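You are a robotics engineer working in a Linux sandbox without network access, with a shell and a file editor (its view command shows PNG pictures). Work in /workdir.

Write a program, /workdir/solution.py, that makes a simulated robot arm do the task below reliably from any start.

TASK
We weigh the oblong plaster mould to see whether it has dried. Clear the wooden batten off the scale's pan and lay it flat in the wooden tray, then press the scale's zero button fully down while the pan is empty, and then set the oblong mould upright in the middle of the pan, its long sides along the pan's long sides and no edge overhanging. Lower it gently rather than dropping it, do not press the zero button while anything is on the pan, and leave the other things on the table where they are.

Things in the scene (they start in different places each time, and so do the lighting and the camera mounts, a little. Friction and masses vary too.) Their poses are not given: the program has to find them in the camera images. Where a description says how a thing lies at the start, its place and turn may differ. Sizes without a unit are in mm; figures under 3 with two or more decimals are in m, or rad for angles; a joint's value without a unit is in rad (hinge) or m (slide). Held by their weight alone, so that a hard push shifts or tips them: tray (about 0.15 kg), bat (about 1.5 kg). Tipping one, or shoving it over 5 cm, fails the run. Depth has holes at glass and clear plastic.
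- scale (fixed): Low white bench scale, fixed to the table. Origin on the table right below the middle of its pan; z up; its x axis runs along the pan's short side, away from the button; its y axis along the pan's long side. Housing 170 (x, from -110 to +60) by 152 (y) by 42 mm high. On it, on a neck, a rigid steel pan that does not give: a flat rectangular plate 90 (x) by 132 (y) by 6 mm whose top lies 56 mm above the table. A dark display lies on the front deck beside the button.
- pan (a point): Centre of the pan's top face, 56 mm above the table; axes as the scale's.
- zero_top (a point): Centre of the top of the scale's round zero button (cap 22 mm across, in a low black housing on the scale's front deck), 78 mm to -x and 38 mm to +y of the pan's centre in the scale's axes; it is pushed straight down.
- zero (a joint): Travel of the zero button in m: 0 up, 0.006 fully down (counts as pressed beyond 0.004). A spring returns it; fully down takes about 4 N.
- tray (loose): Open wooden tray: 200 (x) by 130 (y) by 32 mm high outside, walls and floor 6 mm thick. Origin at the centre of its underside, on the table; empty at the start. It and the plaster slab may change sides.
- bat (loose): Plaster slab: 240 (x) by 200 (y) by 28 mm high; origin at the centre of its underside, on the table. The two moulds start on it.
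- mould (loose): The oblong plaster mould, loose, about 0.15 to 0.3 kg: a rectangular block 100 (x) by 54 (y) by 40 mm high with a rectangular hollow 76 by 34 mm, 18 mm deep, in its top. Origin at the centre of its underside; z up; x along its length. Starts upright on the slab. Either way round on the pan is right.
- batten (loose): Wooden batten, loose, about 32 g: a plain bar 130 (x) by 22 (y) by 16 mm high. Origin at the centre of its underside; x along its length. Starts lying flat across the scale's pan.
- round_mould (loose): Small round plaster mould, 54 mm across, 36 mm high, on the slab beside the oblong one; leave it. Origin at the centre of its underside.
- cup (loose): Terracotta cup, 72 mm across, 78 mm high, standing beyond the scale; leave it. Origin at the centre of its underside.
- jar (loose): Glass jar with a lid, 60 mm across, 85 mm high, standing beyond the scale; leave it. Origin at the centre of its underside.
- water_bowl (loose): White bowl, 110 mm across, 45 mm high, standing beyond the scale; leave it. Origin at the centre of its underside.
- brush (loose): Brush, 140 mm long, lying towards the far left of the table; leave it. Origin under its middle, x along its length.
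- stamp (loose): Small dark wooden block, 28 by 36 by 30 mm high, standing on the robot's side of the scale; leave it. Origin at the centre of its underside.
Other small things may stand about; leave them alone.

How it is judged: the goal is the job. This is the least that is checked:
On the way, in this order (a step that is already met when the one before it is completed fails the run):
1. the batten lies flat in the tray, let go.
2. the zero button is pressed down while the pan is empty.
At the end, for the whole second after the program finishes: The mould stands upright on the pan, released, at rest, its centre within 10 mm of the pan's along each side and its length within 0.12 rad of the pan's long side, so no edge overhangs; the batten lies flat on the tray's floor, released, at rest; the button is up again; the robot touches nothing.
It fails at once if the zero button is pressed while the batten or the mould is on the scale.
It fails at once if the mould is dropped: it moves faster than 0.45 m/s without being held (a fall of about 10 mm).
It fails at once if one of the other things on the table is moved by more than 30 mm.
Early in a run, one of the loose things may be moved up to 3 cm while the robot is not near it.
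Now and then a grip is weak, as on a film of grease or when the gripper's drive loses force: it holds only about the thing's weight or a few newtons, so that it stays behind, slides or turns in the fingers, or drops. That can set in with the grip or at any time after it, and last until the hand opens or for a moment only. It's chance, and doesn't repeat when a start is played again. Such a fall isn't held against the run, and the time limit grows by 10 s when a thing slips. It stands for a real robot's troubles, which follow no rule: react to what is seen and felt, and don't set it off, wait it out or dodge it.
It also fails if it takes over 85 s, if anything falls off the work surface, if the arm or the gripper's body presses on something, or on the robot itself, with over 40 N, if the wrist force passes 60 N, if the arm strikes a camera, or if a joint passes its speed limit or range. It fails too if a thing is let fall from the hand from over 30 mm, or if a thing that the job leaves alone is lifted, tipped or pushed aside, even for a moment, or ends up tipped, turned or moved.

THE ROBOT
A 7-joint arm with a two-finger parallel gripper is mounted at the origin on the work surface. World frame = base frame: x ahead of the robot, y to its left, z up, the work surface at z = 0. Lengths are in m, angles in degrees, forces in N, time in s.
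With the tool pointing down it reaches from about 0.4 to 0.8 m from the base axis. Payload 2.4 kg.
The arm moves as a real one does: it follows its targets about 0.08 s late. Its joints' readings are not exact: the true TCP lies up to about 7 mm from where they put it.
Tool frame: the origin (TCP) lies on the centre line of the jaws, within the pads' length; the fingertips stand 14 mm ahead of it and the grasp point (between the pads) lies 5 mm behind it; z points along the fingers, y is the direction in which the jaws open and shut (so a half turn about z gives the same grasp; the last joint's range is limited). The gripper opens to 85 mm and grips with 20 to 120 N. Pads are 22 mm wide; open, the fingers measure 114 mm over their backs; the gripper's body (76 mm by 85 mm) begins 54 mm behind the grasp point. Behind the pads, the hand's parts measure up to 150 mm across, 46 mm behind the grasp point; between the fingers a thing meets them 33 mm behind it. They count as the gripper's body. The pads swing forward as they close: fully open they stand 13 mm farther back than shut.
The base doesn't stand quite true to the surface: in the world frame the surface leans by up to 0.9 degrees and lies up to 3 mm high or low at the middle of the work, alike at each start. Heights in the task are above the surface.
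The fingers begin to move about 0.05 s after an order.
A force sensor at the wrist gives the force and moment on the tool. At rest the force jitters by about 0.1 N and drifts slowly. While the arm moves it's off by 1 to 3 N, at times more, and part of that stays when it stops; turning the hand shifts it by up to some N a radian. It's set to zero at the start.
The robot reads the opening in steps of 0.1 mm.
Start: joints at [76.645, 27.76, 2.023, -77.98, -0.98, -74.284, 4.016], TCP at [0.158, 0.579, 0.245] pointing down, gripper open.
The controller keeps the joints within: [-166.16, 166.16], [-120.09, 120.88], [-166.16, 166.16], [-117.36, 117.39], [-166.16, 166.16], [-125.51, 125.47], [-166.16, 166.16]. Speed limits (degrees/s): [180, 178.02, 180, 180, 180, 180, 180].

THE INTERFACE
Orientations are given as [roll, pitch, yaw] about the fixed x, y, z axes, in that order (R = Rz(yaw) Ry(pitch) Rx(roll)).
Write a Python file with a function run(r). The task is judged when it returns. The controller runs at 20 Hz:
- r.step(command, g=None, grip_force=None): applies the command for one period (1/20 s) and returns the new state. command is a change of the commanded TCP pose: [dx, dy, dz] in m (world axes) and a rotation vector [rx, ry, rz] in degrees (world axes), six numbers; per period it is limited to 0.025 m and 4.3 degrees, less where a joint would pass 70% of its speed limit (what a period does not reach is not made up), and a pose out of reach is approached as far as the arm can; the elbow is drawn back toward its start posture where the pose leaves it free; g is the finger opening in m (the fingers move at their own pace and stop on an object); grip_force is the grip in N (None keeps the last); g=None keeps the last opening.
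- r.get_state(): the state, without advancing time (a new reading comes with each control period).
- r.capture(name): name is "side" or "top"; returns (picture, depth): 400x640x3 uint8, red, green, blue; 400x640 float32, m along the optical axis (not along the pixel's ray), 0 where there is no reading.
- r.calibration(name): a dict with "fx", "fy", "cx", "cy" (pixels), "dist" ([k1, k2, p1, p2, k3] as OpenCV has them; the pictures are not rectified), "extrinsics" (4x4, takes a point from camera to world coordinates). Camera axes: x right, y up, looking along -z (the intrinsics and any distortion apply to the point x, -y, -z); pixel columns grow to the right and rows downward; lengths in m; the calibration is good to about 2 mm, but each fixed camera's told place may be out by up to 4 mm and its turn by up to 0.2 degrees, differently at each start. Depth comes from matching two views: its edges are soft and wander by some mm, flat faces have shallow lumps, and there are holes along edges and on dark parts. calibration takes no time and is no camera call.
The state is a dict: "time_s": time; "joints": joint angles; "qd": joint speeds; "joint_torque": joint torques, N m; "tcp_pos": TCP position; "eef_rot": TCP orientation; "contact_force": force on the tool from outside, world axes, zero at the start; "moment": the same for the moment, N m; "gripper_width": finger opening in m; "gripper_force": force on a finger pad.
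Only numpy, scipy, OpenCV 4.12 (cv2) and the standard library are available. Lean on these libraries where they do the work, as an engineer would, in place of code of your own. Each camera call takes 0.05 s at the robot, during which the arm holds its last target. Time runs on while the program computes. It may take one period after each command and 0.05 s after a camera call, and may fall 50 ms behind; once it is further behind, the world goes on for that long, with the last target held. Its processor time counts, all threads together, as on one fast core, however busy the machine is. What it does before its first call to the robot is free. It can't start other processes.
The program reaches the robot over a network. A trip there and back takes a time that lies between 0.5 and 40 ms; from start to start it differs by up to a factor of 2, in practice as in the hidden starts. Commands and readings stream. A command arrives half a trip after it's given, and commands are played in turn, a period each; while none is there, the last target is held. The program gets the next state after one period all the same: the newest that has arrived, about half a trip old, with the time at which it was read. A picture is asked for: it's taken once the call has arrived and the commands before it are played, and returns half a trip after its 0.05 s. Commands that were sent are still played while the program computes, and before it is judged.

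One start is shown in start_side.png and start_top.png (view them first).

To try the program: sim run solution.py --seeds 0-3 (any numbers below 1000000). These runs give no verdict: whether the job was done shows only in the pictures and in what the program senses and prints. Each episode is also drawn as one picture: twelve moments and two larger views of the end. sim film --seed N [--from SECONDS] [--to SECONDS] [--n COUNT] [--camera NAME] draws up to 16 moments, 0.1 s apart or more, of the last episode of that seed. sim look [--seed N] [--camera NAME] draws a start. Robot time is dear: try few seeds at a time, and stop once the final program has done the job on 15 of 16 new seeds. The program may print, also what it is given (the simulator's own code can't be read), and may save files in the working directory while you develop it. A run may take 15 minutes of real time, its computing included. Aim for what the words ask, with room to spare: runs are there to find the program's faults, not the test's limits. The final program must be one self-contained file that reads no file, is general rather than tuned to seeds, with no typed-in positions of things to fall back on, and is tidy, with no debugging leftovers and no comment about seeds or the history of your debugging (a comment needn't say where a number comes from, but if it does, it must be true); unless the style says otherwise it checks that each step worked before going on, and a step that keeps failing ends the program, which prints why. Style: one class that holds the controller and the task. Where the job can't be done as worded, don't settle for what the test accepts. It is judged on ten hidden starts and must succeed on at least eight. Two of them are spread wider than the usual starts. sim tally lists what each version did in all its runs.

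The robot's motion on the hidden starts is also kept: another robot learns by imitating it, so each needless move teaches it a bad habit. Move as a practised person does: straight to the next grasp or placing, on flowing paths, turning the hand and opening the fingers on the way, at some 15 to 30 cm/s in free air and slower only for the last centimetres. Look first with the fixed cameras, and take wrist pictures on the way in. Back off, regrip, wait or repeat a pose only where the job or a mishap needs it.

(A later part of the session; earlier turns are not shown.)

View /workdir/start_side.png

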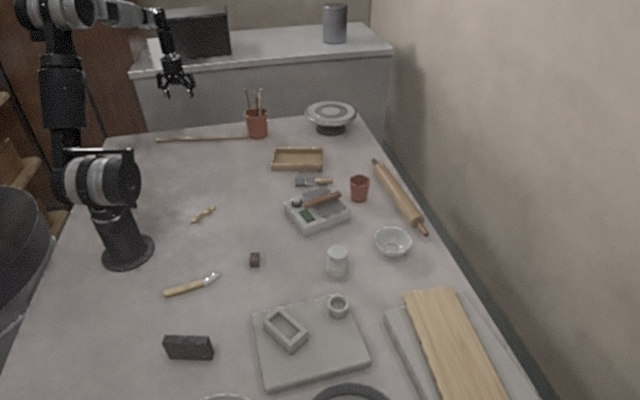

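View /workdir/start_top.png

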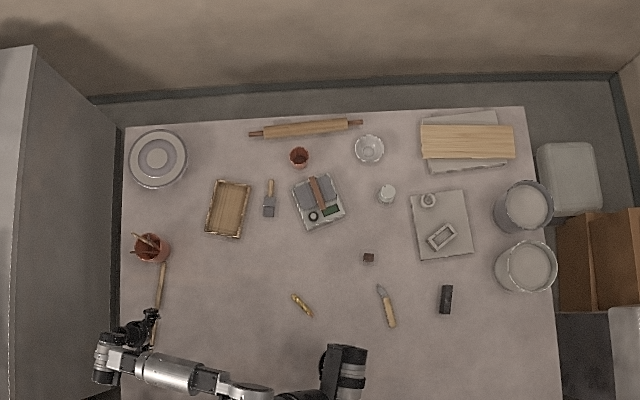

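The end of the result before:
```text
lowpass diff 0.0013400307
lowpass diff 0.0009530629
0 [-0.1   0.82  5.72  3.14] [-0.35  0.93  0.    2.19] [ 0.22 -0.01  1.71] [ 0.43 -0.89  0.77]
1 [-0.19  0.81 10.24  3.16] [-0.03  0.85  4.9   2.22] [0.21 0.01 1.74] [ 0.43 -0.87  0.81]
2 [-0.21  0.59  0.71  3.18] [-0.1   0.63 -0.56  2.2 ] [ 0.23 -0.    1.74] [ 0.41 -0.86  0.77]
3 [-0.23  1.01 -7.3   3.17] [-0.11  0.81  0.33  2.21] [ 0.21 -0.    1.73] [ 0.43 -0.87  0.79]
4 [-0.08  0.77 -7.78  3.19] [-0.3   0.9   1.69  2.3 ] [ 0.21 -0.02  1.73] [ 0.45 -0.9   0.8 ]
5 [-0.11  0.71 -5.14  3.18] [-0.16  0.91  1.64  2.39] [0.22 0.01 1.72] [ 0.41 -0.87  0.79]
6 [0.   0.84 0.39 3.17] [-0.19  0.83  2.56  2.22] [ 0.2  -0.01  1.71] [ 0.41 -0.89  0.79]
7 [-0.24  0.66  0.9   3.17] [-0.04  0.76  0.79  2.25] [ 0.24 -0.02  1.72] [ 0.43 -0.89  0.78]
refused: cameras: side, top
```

```bash
cd /workdir; cat > vis.py <<'E'
import cv2
import numpy as np
from types import SimpleNamespace
from scipy import ndimage
from scipy.spatial.transform import Rotation

cv2.setNumThreads(1)

# Shapes are boxes (centre x, centre y, length, width, top), painted in order; metres.
PAN_TOP, SLAB_TOP, TRAY_FLOOR, TRAY_RIM = 0.056, 0.028, 0.006, 0.032
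BATTEN_H, MOULD_H = 0.016, 0.040
BUTTON = np.array([-0.078, 0.038])
SCALE = [(-0.025, 0, 0.170, 0.152, 0.042), (0, 0, 0.090, 0.132, PAN_TOP)]
TRAY = [(0, 0, 0.200, 0.130, TRAY_RIM), (0, 0, 0.188, 0.118, TRAY_FLOOR)]
MOULD = [(0, 0, 0.100, 0.054, MOULD_H), (0, 0, 0.076, 0.034, MOULD_H - 0.018)]
BATTEN = [(0, 0, 0.130, 0.022, BATTEN_H)]

CELL = 0.004
MAP_MIN = np.array([0.20, -0.68])
MAP_SHAPE = (190, 340)


def turn(yaw):
    c, s = np.cos(yaw), np.sin(yaw)
    return np.array([[c, -s], [s, c]])


def wrap(angle, period=np.pi):
    return (angle + period / 2) % period - period / 2


def make_camera(cal):
    K = np.array([[cal["fx"], 0, cal["cx"]], [0, cal["fy"], cal["cy"]], [0, 0, 1.0]])
    dist = np.asarray(cal["dist"], float)
    pose = np.asarray(cal["extrinsics"], float)
    axes = pose[:3, :3] * [1, -1, -1]
    pixels = np.dstack(np.meshgrid(np.arange(640.0), np.arange(400.0)))
    flat = cv2.undistortPoints(pixels.reshape(-1, 1, 2), K, dist).reshape(400, 640, 2)
    rays = (np.dstack([flat, np.ones((400, 640))]) @ axes.T).astype(np.float32)
    return SimpleNamespace(K=K, dist=dist, axes=axes, origin=pose[:3, 3].copy(), rays=rays)


def fit_table(cam, depth):
    d = depth[::2, ::2]
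    p = (cam.origin + cam.rays[::2, ::2] * d[..., None])[d > 0]
    p = p[(p[:, 0] > 0.25) & (p[:, 0] < 0.85) & (abs(p[:, 1]) < 0.55) & (abs(p[:, 2]) < 0.03)]
    A = np.c_[p[:, 0] - 0.6, p[:, 1], np.ones(len(p))]
    keep = np.ones(len(p), bool)
    for band in (0.012, 0.008, 0.006, 0.006):
        plane = np.linalg.lstsq(A[keep], p[keep, 2], rcond=None)[0]
        keep = abs(A @ plane - p[:, 2]) < band
    return plane


def plane_z(plane, p):
    return plane[0] * (p[..., 0] - 0.6) + plane[1] * p[..., 1] + plane[2]


def project(cam, p):
    """Pixels of points given as x, y and height above the table."""
    p = np.array(p, float)
    p[:, 2] += plane_z(cam.table, p)
    q = (p - cam.origin) @ cam.axes
    n = q[:, :2] / q[:, 2:]
    return cv2.projectPoints(q, np.zeros(3), np.zeros(3), cam.K, cam.dist)[0][:, 0], q[:, 2]


def make_view(cam, picture, depth):
    depth = depth * np.float32(cam.gain)
    points = cam.rays * depth[..., None] + cam.origin.astype(np.float32)
    points[..., 2] -= plane_z(cam.seen_table, points)
    return SimpleNamespace(cam=cam, picture=picture.astype(np.float32), depth=depth, points=points)


def make_map(view):
    ij = np.rint((view.points[..., :2] - MAP_MIN.astype(np.float32)) / CELL).astype(np.int32)
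    h = view.points[..., 2]
    ok = ((view.depth > 0) & (h > -0.03) & (h < 0.13) & (ij[..., 0] >= 0) & (ij[..., 1] >= 0)
          & (ij[..., 0] < MAP_SHAPE[0]) & (ij[..., 1] < MAP_SHAPE[1]))
    cell = ij[ok] @ [MAP_SHAPE[1], 1]
    rgb = view.picture[ok]
    red = (rgb[:, 0] - rgb[:, 2]) / (rgb.sum(1) + 30)

    def spread(values):
        total = np.bincount(cell, values, MAP_SHAPE[0] * MAP_SHAPE[1]).reshape(MAP_SHAPE).astype(np.float32)
        return cv2.GaussianBlur(total, (0, 0), 0.7) + 0.01 * cv2.GaussianBlur(total, (0, 0), 3)
    count = spread(None)
    height, wood = spread(h[ok]) / (count + 1e-6), spread(red - np.median(red)) / (count + 1e-6)
    return SimpleNamespace(height=height, wood=wood, seen=count > 0.05)


def setup(cams, depths):
    planes={n:fit_table(cams[n],depths[n]) for n in cams}
    table=(planes['top']+planes['side'])/2
    table[2]=0.85*planes['side'][2]+0.15*planes['top'][2]
    for n,c in cams.items():
        c.table=table
        c.gain=(c.origin[2]-table[2])/(c.origin[2]-planes[n][2])
        c.seen_table=fit_table(c,depths[n]*c.gain)
    return table
E
cat > t1.py <<'E'
from vis import *
import pickle,time
rows=[]
for i in (0,3,5,7):
    d=pickle.load(open(f'd/c{i}.pkl','rb'))
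    cams={n:make_camera(d[n+'_cal']) for n in ('top','side')}
    t=time.time(); setup(cams,{n:d[n][0][1] for n in cams}); t1=time.time()
    v=make_view(cams['top'],*d['top'][0]); t2=time.time(); m=make_map(v); print(t1-t,t2-t1,time.time()-t2)
    cm=lambda a:cv2.applyColorMap(np.clip(a*255,0,255).astype(np.uint8),cv2.COLORMAP_TURBO)[::-1,::-1]
    rows.append(np.hstack([cm((m.height+.01)/.1),cm((m.wood+.05)/.3)]))
cv2.imwrite('pics/a.png',cv2.resize(np.vstack(rows),None,fx=2.3,fy=2.3))
E
python3 t1.py
```

View /workdir/pics/a.png

```text
0.01718616485595703 0.0035309791564941406 0.010087728500366211
0.01678156852722168 0.0034644603729248047 0.009732246398925781
0.01554250717163086 0.0029070377349853516 0.009847402572631836
0.01581096649169922 0.002826690673828125 0.00948333740234375
```

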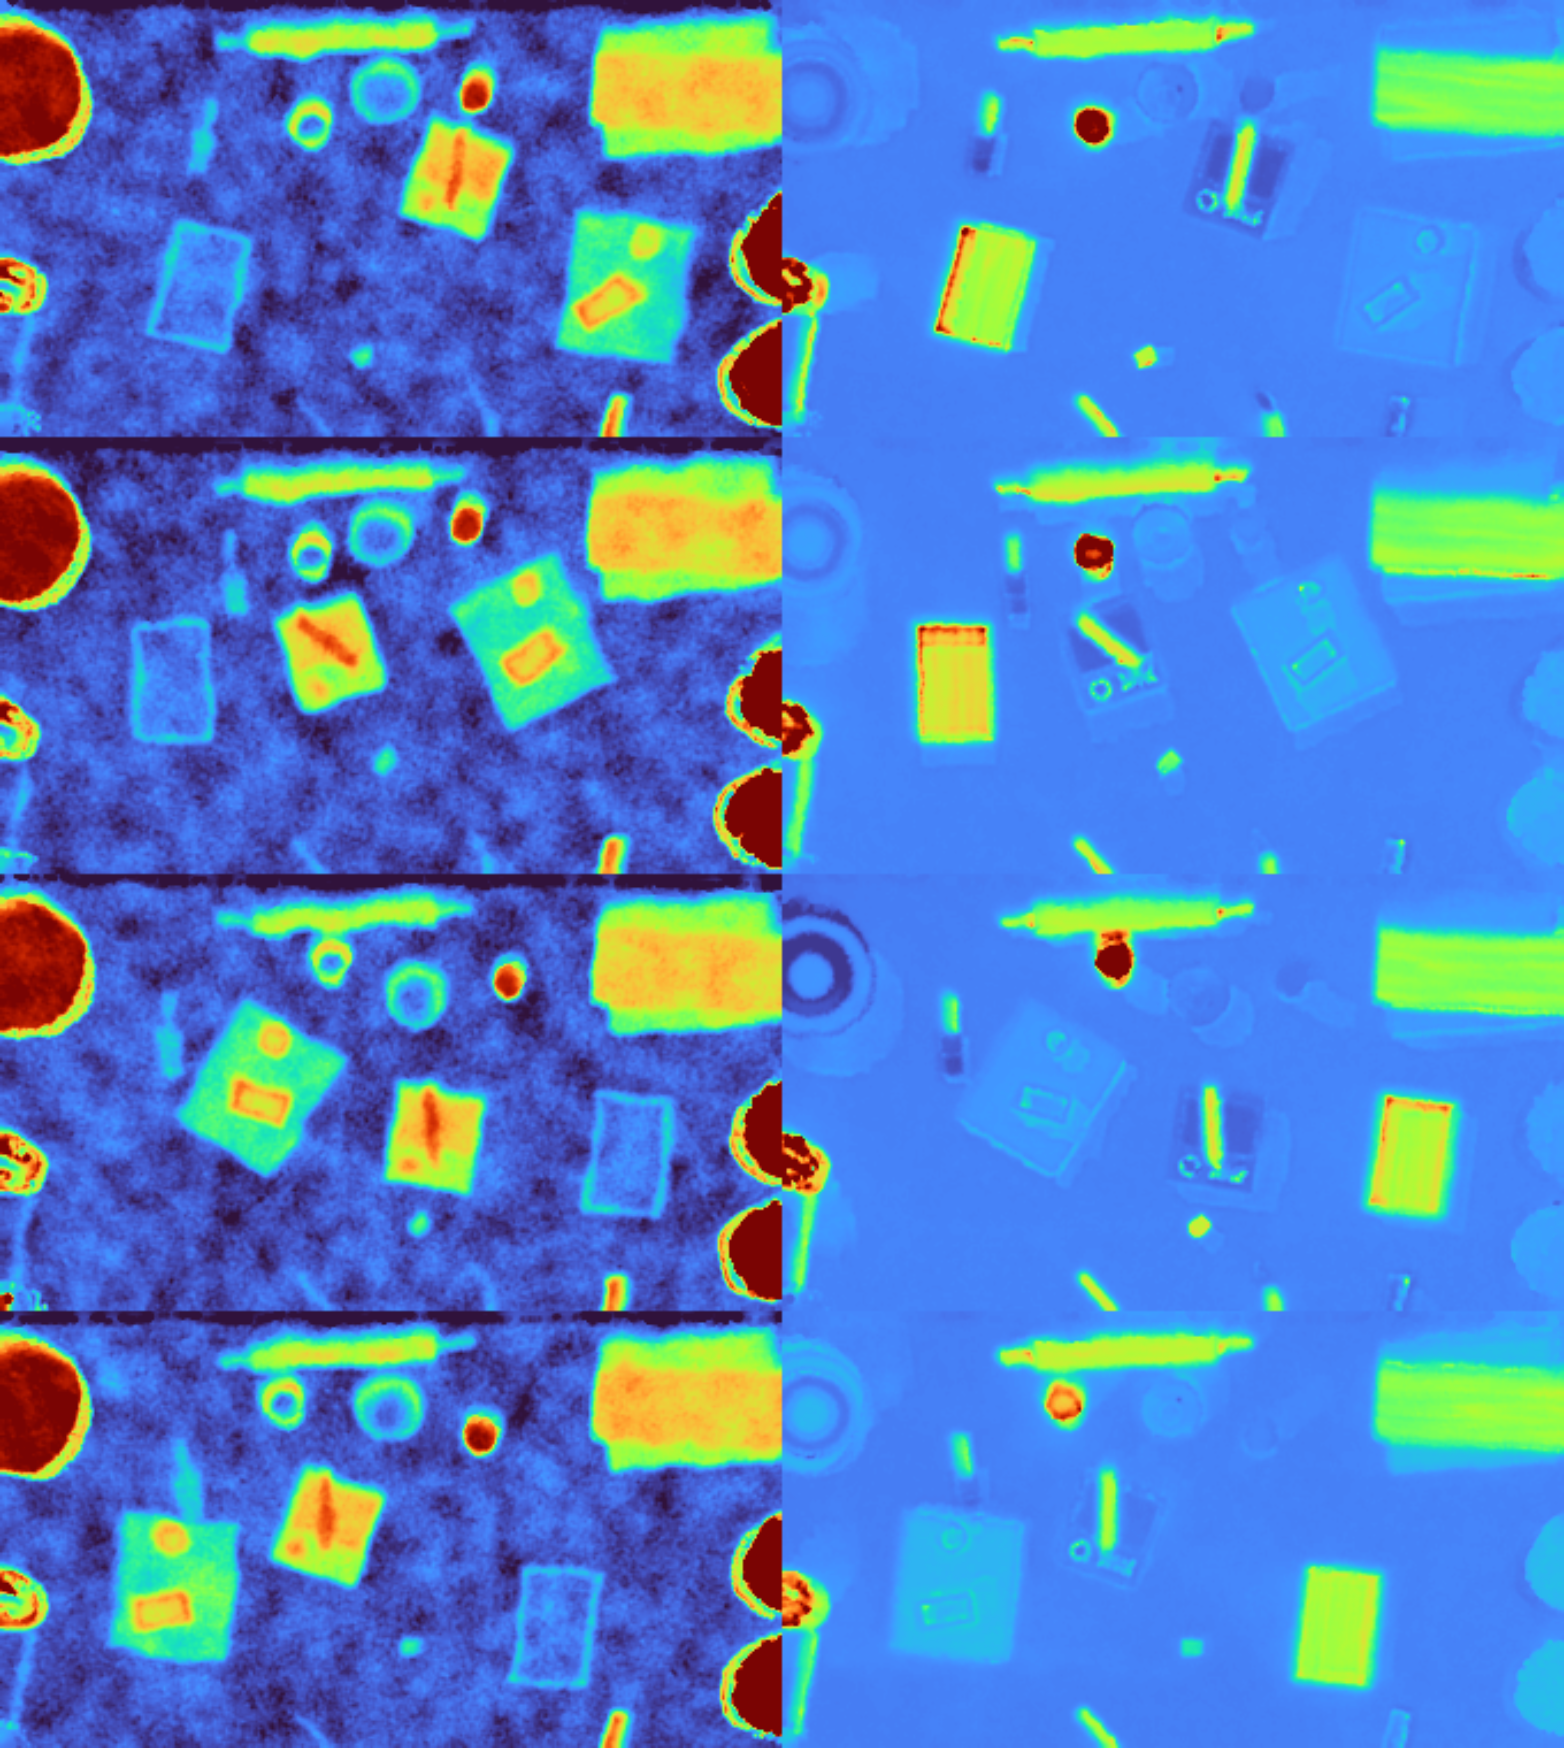

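```bash
cd /workdir; cat >> vis.py <<'E'


WOOD = 0.13          # wood's redness over the table's
WOOD_WEIGHT = 0.2    # metres of height that count as much as a unit of redness


def paint(shape, yaw, half, cell, margin):
    """Height, footprint and surroundings of a turned shape on a square grid."""
    g = np.arange(-half, half + 1, dtype=np.float32) * cell
    c, s = np.cos(yaw), np.sin(yaw)
    u, v = c * g[:, None] + s * g, c * g - s * g[:, None]
    height = np.zeros(u.shape, np.float32)
    outline = None
    for x, y, length, width, top in shape:
        outside = np.maximum(abs(u - x) - length / 2, abs(v - y) - width / 2)
        height += np.clip(0.5 - outside / 0.010, 0, 1) * (top - height)
        outline = outside if outline is None else outline
    return height, np.clip(0.5 - outline / 0.008, 0, 1).astype(np.float32), (outline < margin).astype(np.float32)


def match(chart, shape, wooden, centre, radius, yaws, step=1, on_table=False):
    """Best fit of a shape to the map: pose, height of what it stands on, and the share left unexplained."""
    cell, margin = CELL * step, 0.014
    x, _, length, width, _ = shape[0]
    half = int(np.hypot(abs(x) + length / 2 + margin, width / 2 + margin) / cell)
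    n = half + int(radius / cell)
    mid = np.rint((np.asarray(centre[:2]) - MAP_MIN) / CELL)
    to_map = np.array([[step, 0, mid[1] - n * step], [0, step, mid[0] - n * step]], float)
    height, wood = (cv2.warpAffine(a, to_map, (2 * n + 1, 2 * n + 1), flags=cv2.WARP_INVERSE_MAP)
                    for a in (chart.height, np.clip(chart.wood, 0, WOOD) * np.float32(WOOD_WEIGHT)))
    power = height ** 2 + wood ** 2
    best = None
    for yaw in yaws:
        top, cover, mask = paint(shape, yaw, half, cell, margin)
        tint = cover * np.float32(WOOD * WOOD_WEIGHT * wooden)
        mask /= mask.sum()
        cost = (cv2.matchTemplate(power, mask, cv2.TM_CCORR) - 2 * cv2.matchTemplate(height, mask * top, cv2.TM_CCORR)
                + (mask * (top ** 2 + tint ** 2)).sum())
        if wooden:
            cost -= 2 * cv2.matchTemplate(wood, mask * tint, cv2.TM_CCORR)
        base = np.zeros_like(cost)
        if not on_table:
            base = np.maximum(cv2.matchTemplate(height, mask, cv2.TM_CCORR) - (mask * top).sum(), 0)
        cost -= base ** 2
        i = np.unravel_index(cost.argmin(), cost.shape)
        if best is None or cost[i] < best.cost:
            xy = MAP_MIN + mid * CELL + (np.array(i) - n + half) * cell
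            contrast = sum((mask * a ** 2).sum() - (mask * a).sum() ** 2 for a in (top, tint))
            best = SimpleNamespace(pose=np.array([*xy, yaw]), base=float(base[i]), cost=cost[i], misfit=cost[i] / contrast)
    return best


def search(chart, shape, wooden, centre, radius, period=np.pi, on_table=False):
    rough = match(chart, shape, wooden, centre, radius, np.arange(0, period, np.pi / 15), 2, on_table)
    return match(chart, shape, wooden, rough.pose, 0.013, rough.pose[2] + np.radians(np.arange(-9, 10, 3)), 1, on_table)


def box_edges(shape):
    """The top edges of a shape's boxes, as pairs of end points."""
    edges = []
    for x, y, length, width, top in shape:
        corners = [(x + a * length / 2, y + b * width / 2, top) for a, b in ((1, 1), (-1, 1), (-1, -1), (1, -1))]
        edges += [(corners[k - 1], corners[k]) for k in range(4)]
    return edges


def ring_edges(centre, radius, top):
    points = [(*(centre + radius * turn(a)[:, 0]), top) for a in np.arange(8) * np.pi / 4]
    return [(points[k - 1], points[k]) for k in range(8)]


def place(points, pose, base):
    points = np.array(points, float)
    points[:, :2] = points[:, :2] @ turn(pose[2]).T + pose[:2]
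    points[:, 2] += base
    return points


def fit_edges(view, edges, pose, base, reach=0.008, swing=0.08):
    """Shift and turn a pose until its edges lie on the picture's; returns it and the edges' mean contrast."""
    pieces = []
    for a, b in np.array(edges, float):
        n = max(1, round(np.linalg.norm(b - a) / 0.03))
        pieces += [a + (b - a) * (k + np.linspace(0.1, 0.9, 6)[:, None]) / n for k in range(n)]
    local = np.array(pieces)
    pixels, distance = project(view.cam, place(local.reshape(-1, 3), pose, base))
    pixels, distance = pixels.reshape(-1, 6, 2), distance.reshape(-1, 6)
    along = pixels[:, -1] - pixels[:, 0]
    size = np.linalg.norm(along, axis=1)
    normal = along[:, ::-1] * [1, -1] / size[:, None]
    offsets = np.arange(-12, 12.01, 0.25)
    grid = (pixels[:, :, None] + normal[:, None, None] * offsets[:, None]).reshape(-1, len(offsets), 2)
    profile = cv2.remap(view.picture, grid.astype(np.float32), None, cv2.INTER_CUBIC).reshape(len(local), 6, -1, 3).mean(1)
    slope = np.linalg.norm(ndimage.gaussian_filter1d(np.log(np.maximum(profile, 0) + 20), 2.5, axis=1, order=1), axis=2) * 4
    measured = cv2.remap(view.depth, pixels.astype(np.float32), None, cv2.INTER_NEAREST)
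    hidden = ((measured > 0) & (measured < distance - 0.025)).mean(1) > 0.4
    weight = np.sqrt(size) * ~hidden
    evidence = np.sqrt(slope + 0.01) * (weight / (weight.sum() + 1e-9))[:, None]
    middles = local.mean(1)
    here = project(view.cam, place(middles, pose, base))[0]
    jacobian = np.array([((project(view.cam, place(middles, pose + d, base))[0] - here) * normal).sum(1) / 1e-3
                         for d in np.eye(3) * 1e-3])
    shift, span = np.zeros(3), np.array([reach, reach, swing])
    lattice = np.stack(np.meshgrid(*[np.linspace(-1, 1, 11)] * 3), -1).reshape(-1, 3)
    for _ in range(3):
        trials = shift + lattice * span
        at = np.clip((trials @ jacobian - offsets[0]) / 0.25, 0, len(offsets) - 1.001)
        k, rows = at.astype(int), np.arange(len(local))
        score = (evidence[rows, k] * (k + 1 - at) + evidence[rows, k + 1] * (at - k)).sum(1)
        shift, span = trials[score.argmax()], span / 4
    return pose + shift, score.max() ** 2 - 0.01


def rim(shape):
    return box_edges([box[:4] + (shape[0][4],) for box in shape])
E
cat > t2.py <<'E'
from vis import *
import pickle,time,sys
rows=[];ort=[]
def draw(v,edges,pose,base,R=32,f=6):
    c=project(v.cam,place([[0,0,0.03]],pose,base))[0][0].round().astype(int)
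    R=int(R); im=cv2.getRectSubPix(v.picture,(2*R+1,2*R+1),tuple(map(float,c)))
    f=390/(2*R+1)
    im=cv2.resize(im,(390,390),interpolation=cv2.INTER_CUBIC).clip(0,255).astype(np.uint8)[...,::-1].copy()
    for e in edges:
        e=np.array(e); p=project(v.cam,place(e[0]+np.linspace(0,1,8)[:,None]*(e[1]-e[0]),pose,base))[0]
        for q in (p-c+R+.5)*f-.5: cv2.circle(im,tuple(q.round().astype(int)),1,(0,255,0),-1)
    return im
def ortho(v,pose,z):
    g=np.arange(-130,70,.5)/1e3; gy=np.arange(-100,100,.5)/1e3
    X,Y=np.meshgrid(g,gy); p=project(v.cam,place(np.c_[X.ravel(),Y.ravel(),X.ravel()*0+z],pose,0))[0].reshape(400,400,2)
    return cv2.remap(v.picture,p.astype(np.float32),None,cv2.INTER_CUBIC)
if __name__=='__main__':
  for i in range(8):
    d=pickle.load(open(f'd/c{i}.pkl','rb'))
    cams={n:make_camera(d[n+'_cal']) for n in ('top','side')}
    setup(cams,{n:d[n][0][1] for n in cams})
    V={n:make_view(cams[n],*d[n][0]) for n in cams}; m=make_map(V['top'])
    t=time.time()
    sc=search(m,SCALE,0,(.6,0),.35,2*np.pi,True); t1=time.time()
    tr=search(m,TRAY,1,(.55,0),.55,on_table=True); t2=time.time()
    mo=search(m,MOULD,0,(.55,0),.55); t3=time.time()
    ba=search(m,BATTEN,1,sc.pose,.08); t4=time.time()
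    print(i,np.diff([t,t1,t2,t3,t4]).round(3))
    row=[]
    for nm,o,ed,b in (('sc',sc,box_edges(SCALE),0),('tr',tr,rim(TRAY)[:4],0),('mo',mo,rim(MOULD),SLAB_TOP),('ba',ba,rim(BATTEN),PAN_TOP)):
        s=f'  {nm} {o.pose.round(3)} base {o.base:.3f} mis {o.misfit:.2f}'
        for n in V:
            t=time.time();p,q=fit_edges(V[n],ed,o.pose,b,.008 if n=='top' else .012)
            s+=f' | {n} {((p-o.pose)*[1e3,1e3,57.3]).round(1)} {q:.2f}'
            if nm in('sc','mo'): row.append(draw(V[n],ed,p,b,42 if nm=='sc' else 26))
            if nm=='sc': ort.append([ortho(V[n],p,z) for z in (.043,.06)])
        print(s,round(time.time()-t,3))
    rows.append(np.hstack(row))
  cv2.imwrite('pics/a.png',np.vstack(rows[:4]));cv2.imwrite('pics/b.png',np.vstack(rows[4:]))
  o=np.array(ort); o=np.vstack([np.hstack(o[k::2].mean(0)) for k in (0,1)])
  o=cv2.resize(o.clip(0,255).astype(np.uint8)[...,::-1],None,fx=2,fy=2); o[::40,::4]=(0,255,0);o[::4,::40]=(0,255,0)
  cv2.imwrite('pics/c.png',o)
E
python3 t2.py
```

View /workdir/pics/b.png

View /workdir/pics/c.png

```text
0 [0.016 0.023 0.015 0.021]
  sc [ 0.668 -0.124  5.917] base 0.000 mis 0.26 | top [-1.9  2.3  1.3] 0.18 | side [-4.2 -3.9  0.6] 0.10 0.126
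  tr [0.46  0.328 2.88 ] base 0.000 mis 0.36 | top [  1.3 -10.5   0.6] 0.43 | side [ -1.6 -14.    1.9] 0.38 0.003
  mo [ 0.432 -0.376  2.147] base 0.030 mis 0.30 | top [-0.8  2.7  1.6] 0.33 | side [-4.5 -0.6  1.7] 0.16 0.005
  ba [ 0.656 -0.116  2.932] base 0.049 mis 0.58 | top [ 7.3  0.7 -0.5] 0.27 | side [ 1.7 -5.5 -1.1] 0.29 0.002
1 [0.013 0.023 0.016 0.021]
  sc [0.652 0.064 6.021] base 0.000 mis 0.32 | top [-4.9 -1.  -1.9] 0.23 | side [-5.1 -3.7 -1.4] 0.16 0.101
  tr [0.452 0.352 2.985] base 0.000 mis 0.29 | top [-7.2 -5.5 -0.8] 0.44 | side [ 3.3 -9.7 -1.2] 0.31 0.004
  mo [ 0.452 -0.284  2.827] base 0.032 mis 0.34 | top [-1.3  7.9  4.1] 0.31 | side [0.5 5.4 5.2] 0.19 0.004
  ba [0.644 0.076 2.513] base 0.052 mis 0.83 | top [ 5.5 -1.7  4.3] 0.49 | side [  9.4 -11.4   4.4] 0.43 0.002
2 [0.013 0.023 0.015 0.021]
  sc [ 0.632 -0.08   0.052] base 0.000 mis 0.28 | top [-5.9  2.5  0.1] 0.27 | side [-4.8  3.2  0.5] 0.14 0.108
  tr [0.412 0.376 0.   ] base 0.000 mis 0.43 | top [-7.2 -9.5  0.5] 0.51 | side [ -6.6 -11.6   0.2] 0.28 0.003
  mo [ 0.5   -0.36   2.409] base 0.029 mis 0.20 | top [-2.7  2.4  0. ] 0.37 | side [-2.7  2.9  0.5] 0.21 0.004
  ba [ 0.632 -0.088  0.576] base 0.051 mis 0.69 | top [ 2.4  2.9 -2.4] 0.27 | side [-2.1 -1.4 -1. ] 0.40 0.002
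3 [0.016 0.025 0.016 0.023]
  sc [0.608 0.112 0.314] base 0.000 mis 0.27 | top [-4.6  2.9 -0.7] 0.16 | side [  0.3 -14.    2.2] 0.16 0.121
  tr [0.532 0.38  0.052] base 0.000 mis 0.27 | top [ -6.5 -10.3  -2.2] 0.46 | side [  2.1 -15.7   2.9] 0.16 0.003
  mo [ 0.572 -0.248  2.199] base 0.030 mis 0.28 | top [-3.1  1.2  2. ] 0.50 | side [ 3.9 -8.   1.4] 0.21 0.004
  ba [0.6   0.108 0.942] base 0.053 mis 0.37 | top [ 2.5  0.4 -3.2] 0.28 | side [ 10.7 -10.6  -3.8] 0.13 0.002
4 [0.015 0.025 0.017 0.026]
  sc [ 0.656 -0.108  5.969] base 0.000 mis 0.26 | top [-5.5  2.6  0.5] 0.22 | side [11.1 -7.8  1.4] 0.13 0.137
  tr [0.532 0.396 0.   ] base 0.000 mis 0.37 | top [-6.  -8.9 -0.6] 0.61 | side [ -7.3 -14.2  -0.5] 0.27 0.003
  mo [ 0.468 -0.368  1.571] base 0.027 mis 0.32 | top [-2.4  7.2 -0.7] 0.32 | side [-2.5 -2.  -0.5] 0.14 0.005
  ba [ 0.648 -0.1    2.775] base 0.050 mis 0.94 | top [10.5 -4.3  0.9] 0.26 | side [ 10.2 -12.7   1.1] 0.28 0.002
5 [0.013 0.024 0.017 0.022]
  sc [ 0.524 -0.084  6.074] base 0.000 mis 0.25 | top [-2.5  5.   3.7] 0.18 | side [-2.6  6.6  4.2] 0.12 0.105
  tr [ 0.468 -0.416  2.985] base 0.000 mis 0.31 | top [-8.2 -2.1  1.2] 0.31 | side [-7.2 -3.6  1.3] 0.21 0.003
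  mo [0.56  0.228 1.257] base 0.029 mis 0.25 | top [-1.7 -5.1  0.1] 0.37 | side [-4.  -9.5  1.6] 0.16 0.004
  ba [ 0.512 -0.072  0.105] base 0.051 mis 0.66 | top [ 4.2  2.7 -4.6] 0.32 | side [ 3.6  2.1 -2. ] 0.26 0.002
6 [0.015 0.021 0.017 0.023]
  sc [ 0.604 -0.076  6.074] base 0.000 mis 0.23 | top [-4.9  2.9  1.5] 0.18 | side [ 4.3 -4.2 -0.4] 0.08 0.108
  tr [0.476 0.448 3.037] base 0.000 mis 0.39 | top [-7.6 -5.8  0.9] 0.39 | side [-1.  -9.1  0.1] 0.26 0.003
  mo [ 0.444 -0.408 -0.052] base 0.030 mis 0.26 | top [-0.9  0.5 -0.7] 0.27 | side [-3.9 -0.5  0.1] 0.18 0.005
  ba [ 0.588 -0.068  2.304] base 0.053 mis 0.53 | top [ 6.4 -3.8  0.5] 0.22 | side [ 3.8 -7.5  1. ] 0.31 0.002
7 [0.016 0.023 0.018 0.023]
  sc [0.604 0.096 5.917] base 0.000 mis 0.22 | top [-5.8 -2.5  0.1] 0.11 | side [4.3 4.8 3. ] 0.12 0.107
  tr [ 0.408 -0.288  3.037] base 0.000 mis 0.30 | top [ 2.4 -2.9 -0.1] 0.18 | side [ 7.5  3.3 -1.3] 0.22 0.003
  mo [0.436 0.396 1.728] base 0.029 mis 0.31 | top [-3.2 -4.7  0.9] 0.31 | side [ 3.1 -7.5 -0.1] 0.18 0.004
  ba [0.596 0.112 0.   ] base 0.050 mis 0.72 | top [ 3.6 -0.8  1. ] 0.16 | side [11.4  5.1 -6. ] 0.24 0.002
```

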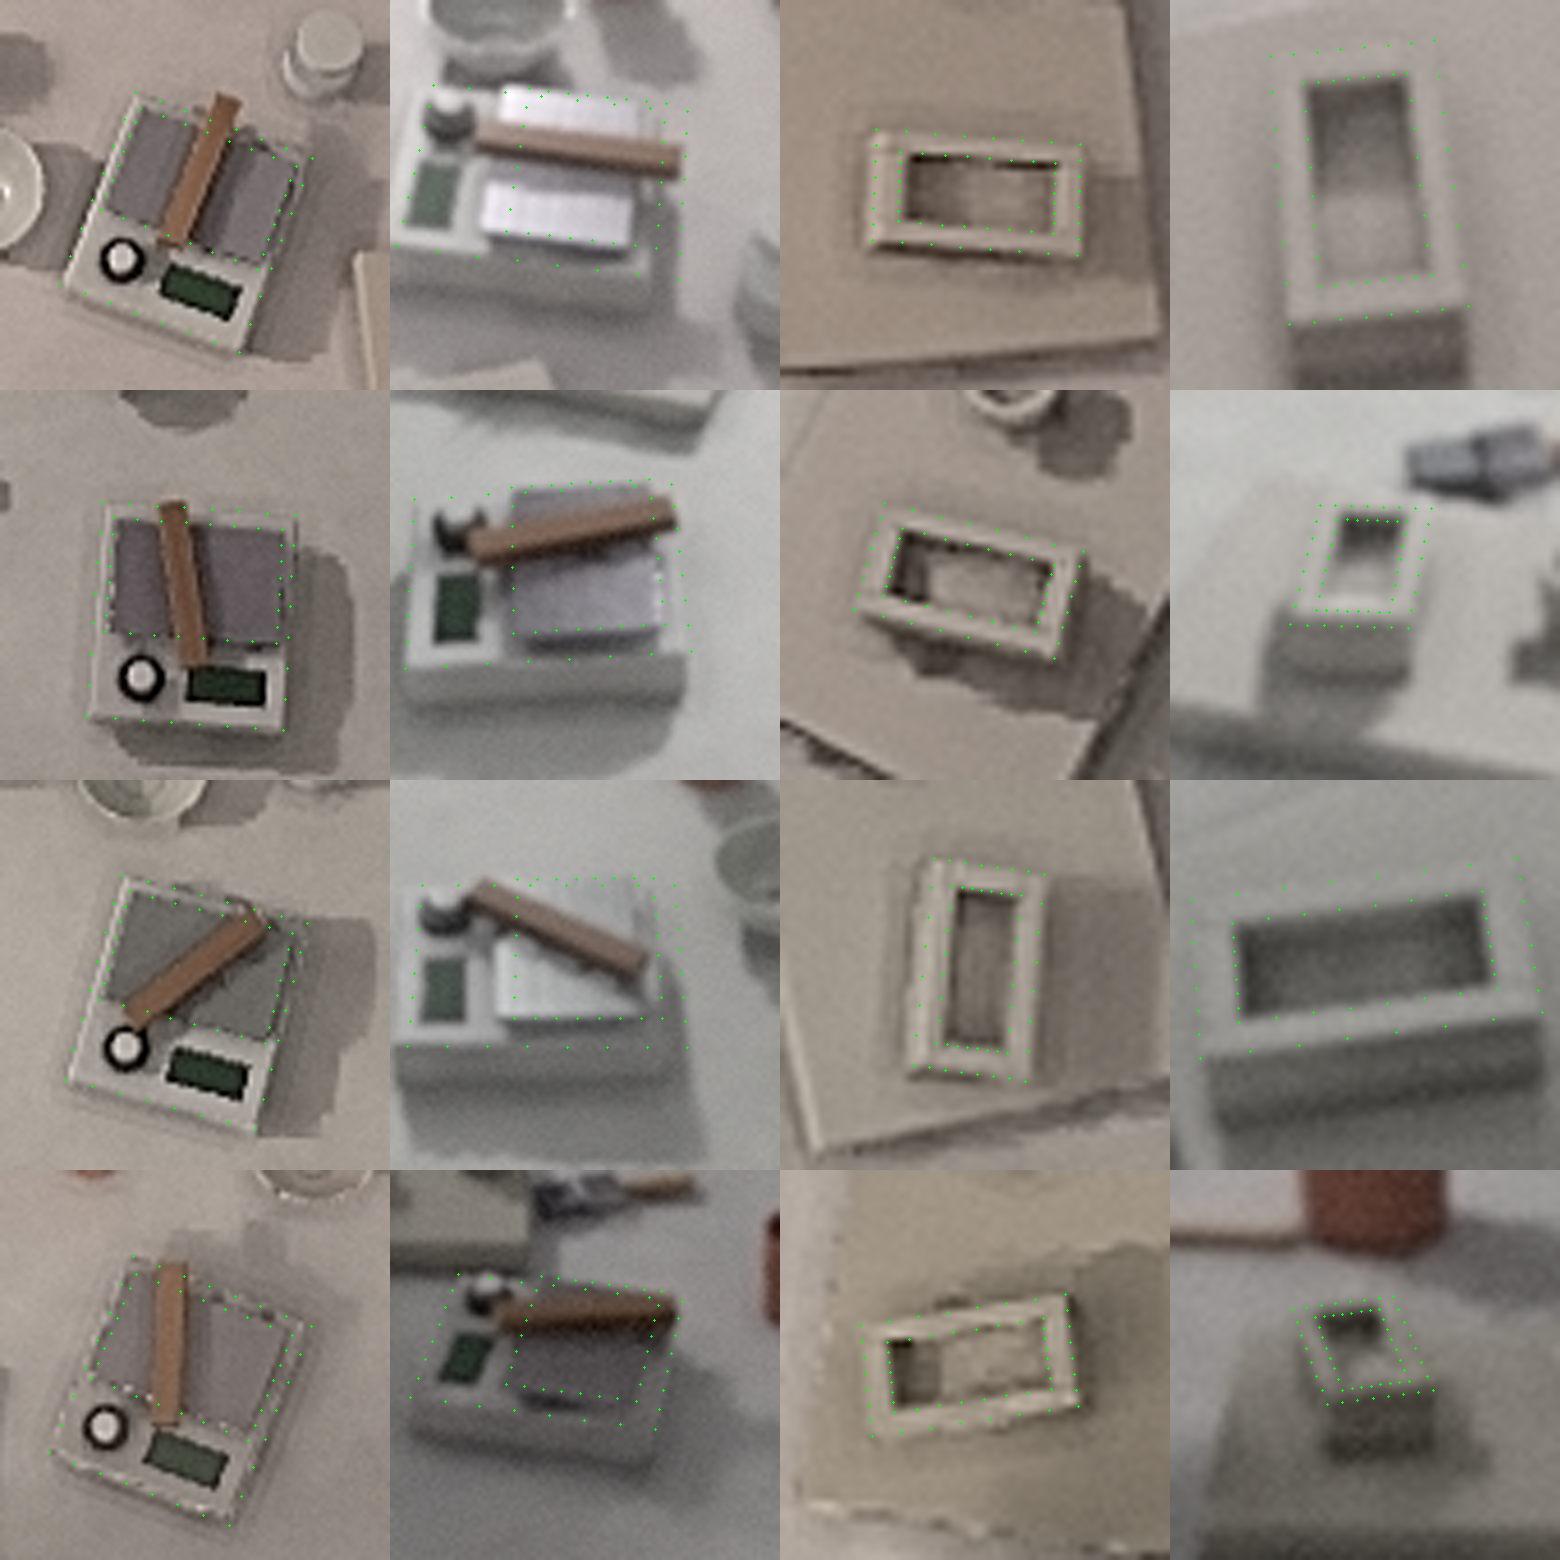

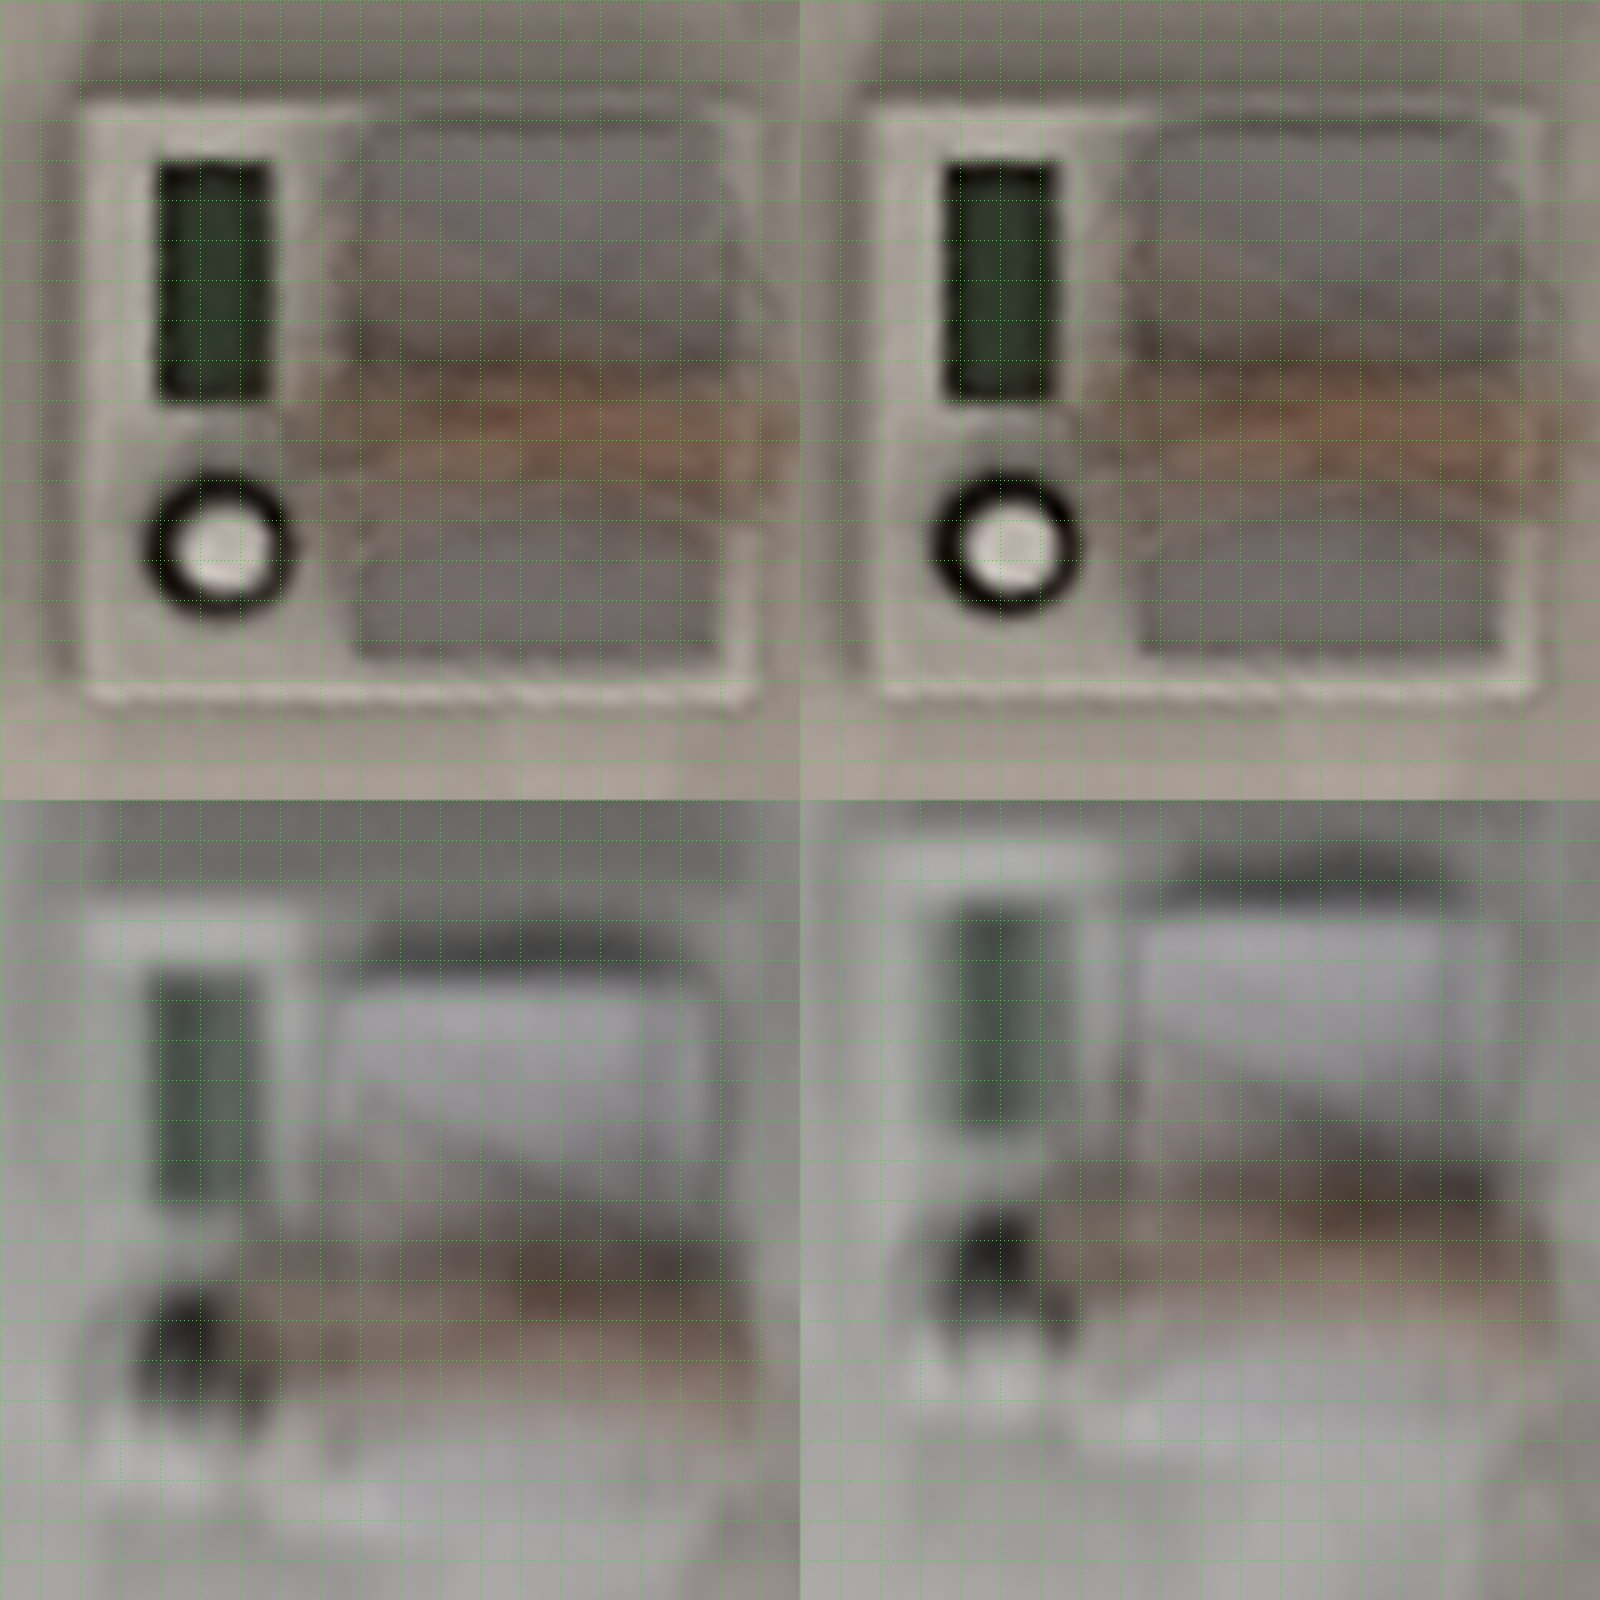

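```bash
cd /workdir; cat > proto_tail.py <<'E'

import pickle, os
DISPLAY=[(-0.0775,-0.030,0.030,0.060,0.0435)]
SCALE_EDGES=box_edges(SCALE)+box_edges(DISPLAY)*2
DT=0.05
def rounded(points, radius=0.07):
    pts=[np.asarray(p,float) for p in points]
    pts=[p for k,p in enumerate(pts) if k==0 or np.linalg.norm(p-pts[k-1])>1e-4]
    out=[pts[0]]
    t=np.linspace(0,1,25)[:,None]
    for a,b,c in zip(pts,pts[1:],pts[2:]):
        la,lc=np.linalg.norm(a-b),np.linalg.norm(c-b)
        p=b+(a-b)*min(radius/la,0.5); q=b+(c-b)*min(radius/lc,0.5)
        out+=list((1-t)**2*p+2*t*(1-t)*b+t**2*q)
    out=np.array(out+[pts[-1]])
    s=np.r_[0,np.cumsum(np.linalg.norm(np.diff(out,axis=0),axis=1))]
    u=np.linspace(0,s[-1],max(int(s[-1]/0.002),4))
    return u,np.column_stack([np.interp(u,s,c) for c in out.T])
class P:
    def __init__(s,r):
        s.r=r; s.s=r.get_state(); s.pos=np.array(s.s['tcp_pos']); s.rot=Rotation.from_euler('xyz',s.s['eef_rot'],degrees=True)
        s.yaw=np.radians(s.s['eef_rot'][2]); s.log=[]; s.shots={}; s.tag=''; s.g=.085; s.f=40
    def step(s,pos=None,yaw=None):
        pos=s.pos if pos is None else np.array(pos); s.yaw=s.yaw if yaw is None else yaw
        R=Rotation.from_euler('xyz',[np.pi,0,s.yaw])
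        s.s=s.r.step([*(pos-s.pos),*(R*s.rot.inv()).as_rotvec(degrees=True)],s.g,s.f); s.pos=pos; s.rot=R
        s.log.append((s.tag,s.pos.copy(),s.yaw,s.s))
    def go(s,pts,yaw=None):
        u,p=rounded([s.pos,*pts]); y0=s.yaw; yaw=y0 if yaw is None else yaw
        T=max(1.5*u[-1]/.28,1.5*abs(yaw-y0)/1.1,np.sqrt(6*u[-1]/1.0)); n=int(T/DT)+1
        for k in range(1,n+1):
            x=k/n; x=x*x*(3-2*x); s.step([np.interp(x*u[-1],u,c) for c in p.T],y0+(yaw-y0)*x)
    def wait(s,n):
        for _ in range(n): s.step()
    def shot(s,k):
        s.wait(4); s.shots[k]={n:s.r.capture(n) for n in ('top','side')}; s.shots[k]['s']=s.s
    def touch(s,dmax,F,v=.015):
        f0=s.s['contact_force'][2]; z=s.pos[2]
        while z-s.pos[2]<dmax and s.s['contact_force'][2]-f0<F: s.step(s.pos-[0,0,v*DT])
        s.wait(4)
    def near(s,yaw,xy):
        a=np.arctan2(xy[1],xy[0]); return s.yaw+wrap(yaw-s.yaw) if abs(s.yaw+wrap(yaw-s.yaw)-a)<2.4 else a+wrap(yaw-a)
def run(r):
    cals={n:r.calibration(n) for n in ('top','side')}
    cams={n:make_camera(cals[n]) for n in cals}
    s=P(r); s.shot('start'); table=setup(cams,{n:s.shots['start'][n][1] for n in cams})
    V={n:make_view(cams[n],*s.shots['start'][n]) for n in cams}; m=make_map(V['top'])
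    sc=search(m,SCALE,0,(.6,0),.35,2*np.pi,True).pose; sc=fit_edges(V['top'],SCALE_EDGES,sc,0,.01)[0]
    sc2=fit_edges(V['side'],SCALE_EDGES,sc,0,.014)[0]; off=(sc2-sc)*[.6,.6,0]
    print('scale',sc,(sc2-sc)*1e3)
    tr=search(m,TRAY,1,(.55,0),.55,on_table=True).pose+off
    mo=fit_edges(V['top'],rim(MOULD),search(m,MOULD,0,(.55,0),.55).pose,SLAB_TOP)[0]+off
    ba=search(m,BATTEN,1,sc,.08).pose+off; sc=sc+off
    W=lambda p,h:np.array([p[0],p[1],h+plane_z(table,np.array(p))+.014])
    try:
        s.g=.05; s.tag='toB'; s.go([W(ba,.2),W(ba,.11)],s.near(ba[2],ba)); s.shot('overB')
        s.go([W(ba,.066)]); s.tag='touchPan'; s.touch(.03,4); print('pan',(s.s['tcp_pos']-W(ba,.056))[2]); s.shot('atB')
        s.go([s.pos+[0,0,.006]]); s.tag='closeB'; s.g=0; s.wait(14)
        s.tag='carryB'; s.go([W(ba,.13),W(tr,.13),W(tr,.04)],s.near(tr[2],tr)); s.shot('overT')
        s.go([W(tr,.02)]); s.tag='touchT'; s.touch(.03,3); print('tray',(s.s['tcp_pos']-W(tr,.006))[2]); s.tag='open'; s.g=.045; s.wait(8)
        b=sc[:2]+turn(sc[2])@BUTTON; s.tag='toZ'
        s.go([W(tr,.07)]); s.g=0; s.go([W(tr,.14),W(b,.14),W(b,.08)],s.near(sc[2],b)); s.shot('overZ')
        s.tag='press'; s.touch(.04,9); print('button',(s.s['tcp_pos']-W(b,0))[2]); s.shot('atZ')
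        s.tag='toM'; s.go([W(b,.1)]); s.g=.085; s.go([W(b,.16),W(mo,.16),W(mo,.08)],s.near(mo[2],mo)); s.shot('overM')
        s.go([W(mo,.034)]); s.tag='closeM'; s.g=0; s.wait(14); s.shot('atM')
        s.tag='carryM'; s.go([W(mo,.13),W(sc,.13),W(sc,.085)],s.near(sc[2]+np.pi/2,sc)); s.shot('overP')
        s.tag='touchP'; s.touch(.04,3); s.shot('atP'); s.g=.085; s.tag='open'; s.wait(8); s.go([W(sc,.16)]); s.shot('up'); s.go([W(sc+[-.12,.1,0],.2)]); s.shot('end')
    finally:
        k=f'd/p{int(cals["top"]["extrinsics"][2,3]*1e5)}.pkl'; print(k)
        pickle.dump(dict(cals=cals,log=s.log,shots=s.shots,sc=sc,mo=mo,ba=ba,tr=tr),open(k,'wb'))
E
cat vis.py proto_tail.py > proto.py; sim run proto.py --seeds 0,5,6
```

```text
seed 0: ran (34.89 s, 0.14 s of it while the program computed)
  peaks (forces smoothed over 0.04 s; joint_speed as a share of its limit): {'wrist_N': 28.8, 'joint_speed': 0.32}
  printed:
    scale [ 0.668375   -0.122125    5.93666616] [ -4.375  -5.6   -12.   ]
    pan -0.004322371952355186
    tray -0.00164549112796495
    button 0.056014499981927944
    d/p170905.pkl
seed 5: ran (31.81 s, 0.15 s of it while the program computed)
  peaks (forces smoothed over 0.04 s; joint_speed as a share of its limit): {'wrist_N': 29.66, 'joint_speed': 0.2}
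  printed:
    scale [ 0.520875   -0.080375    6.12010567] [-0.35   2.975 13.   ]
    pan -0.003958213236776878
    tray 0.010002494455375203
    button 0.056598330966681404
    d/p172269.pkl
seed 6: ran (33.85 s, 0.15 s of it while the program computed)
  peaks (forces smoothed over 0.04 s; joint_speed as a share of its limit): {'wrist_N': 32.06, 'joint_speed': 0.39}
  printed:
    scale [0.602      0.099375   5.94702604] [  3.675   1.925 -14.   ]
    pan -0.00421731457383194
    tray -4.896489310913382e-05
    button 0.056469125781886516
    d/p172316.pkl
seed 0 drawn, picture: /workdir/pics/film_11_0.png
seed 5 drawn, picture: /workdir/pics/film_11_5.png
seed 6 drawn, picture: /workdir/pics/film_11_6.png
3 run
```

View /workdir/pics/film_11_5.png

```bash
cd /workdir; cat > t3.py <<'E'
from vis import *
import pickle,glob
np.set_printoptions(suppress=True,linewidth=200)
rows=[]
for f in sorted(glob.glob('d/p*.pkl')):
    d=pickle.load(open(f,'rb')); cams={n:make_camera(d['cals'][n]) for n in d['cals']}
    setup(cams,{n:d['shots']['start'][n][1] for n in cams})
    for n in ('side','top'):
        row=[]
        for k in ('overB','atZ','overM','overP','atP','up'):
            sh=d['shots'][k]; c=project(cams[n],[sh['s']['tcp_pos']-[0,0,.02]])[0][0]
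            row.append(cv2.resize(cv2.getRectSubPix(sh[n][0],(80,80),tuple(map(float,c))),(320,320),interpolation=cv2.INTER_CUBIC)[...,::-1])
        rows.append(np.hstack(row))
    if '170905' in f or '172269' in f:
      for i,(t,p,y,s) in enumerate(d['log']):
        if t in('touchPan','closeB','touchT','press','closeM','touchP') or i%8==0:
          if '170905' in f or t in ('touchT','closeB','carryB'):
            print(t,'%.2f'%s['time_s'],(p*1e3).round(1),((s['tcp_pos']-p)*1e3).round(1),s['contact_force'].round(1),s['moment'].round(2),round(s['gripper_width']*1e3,1),round(s['gripper_force'],1))
cv2.imwrite('pics/a.png',np.vstack(rows))
E
python3 t3.py
```

View /workdir/pics/a.png

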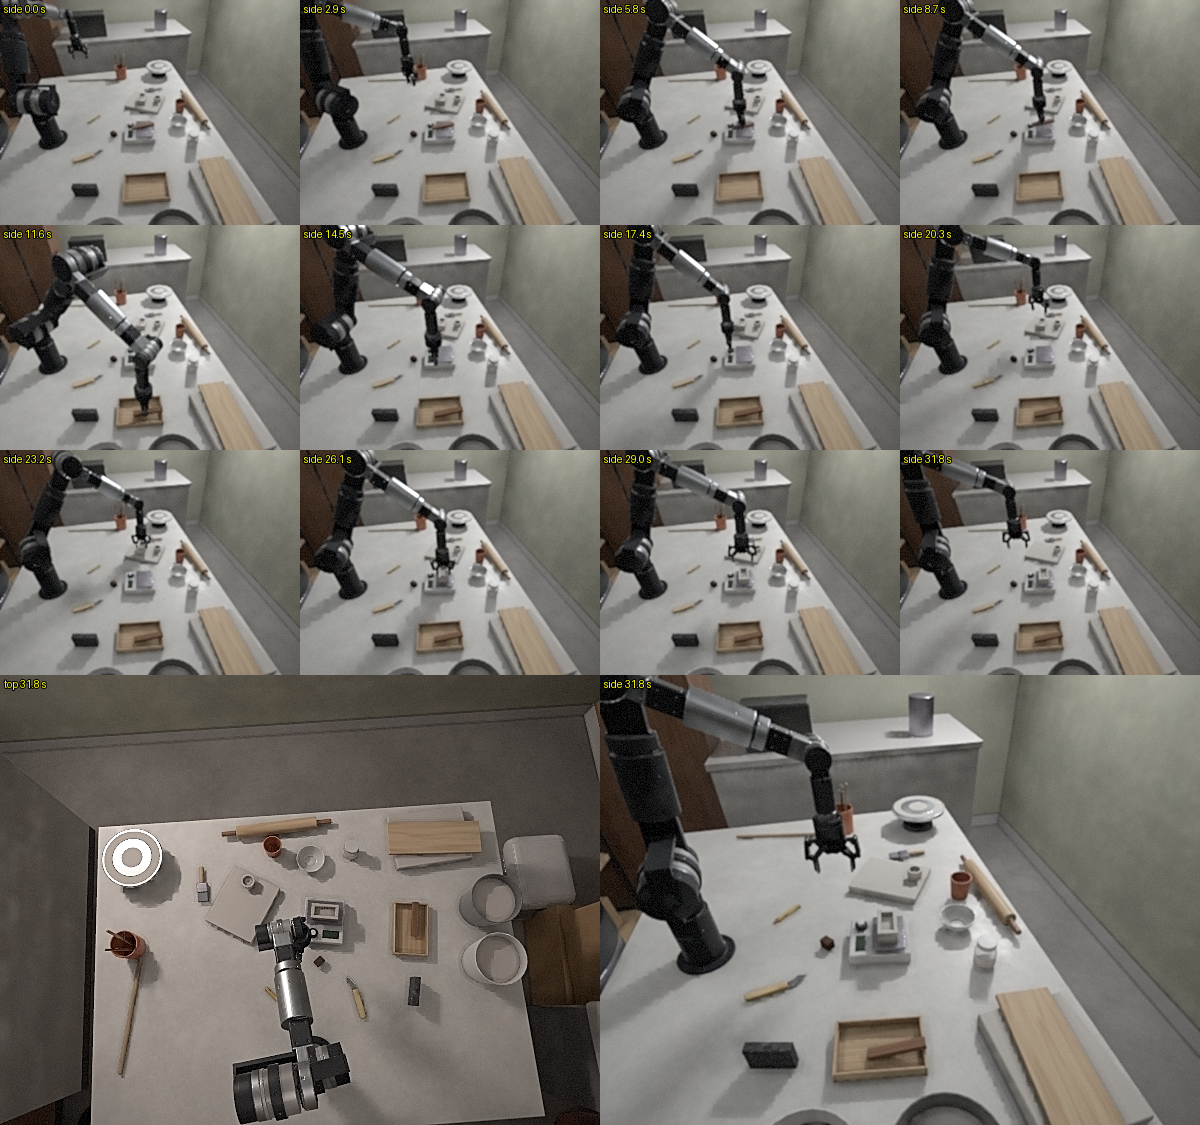

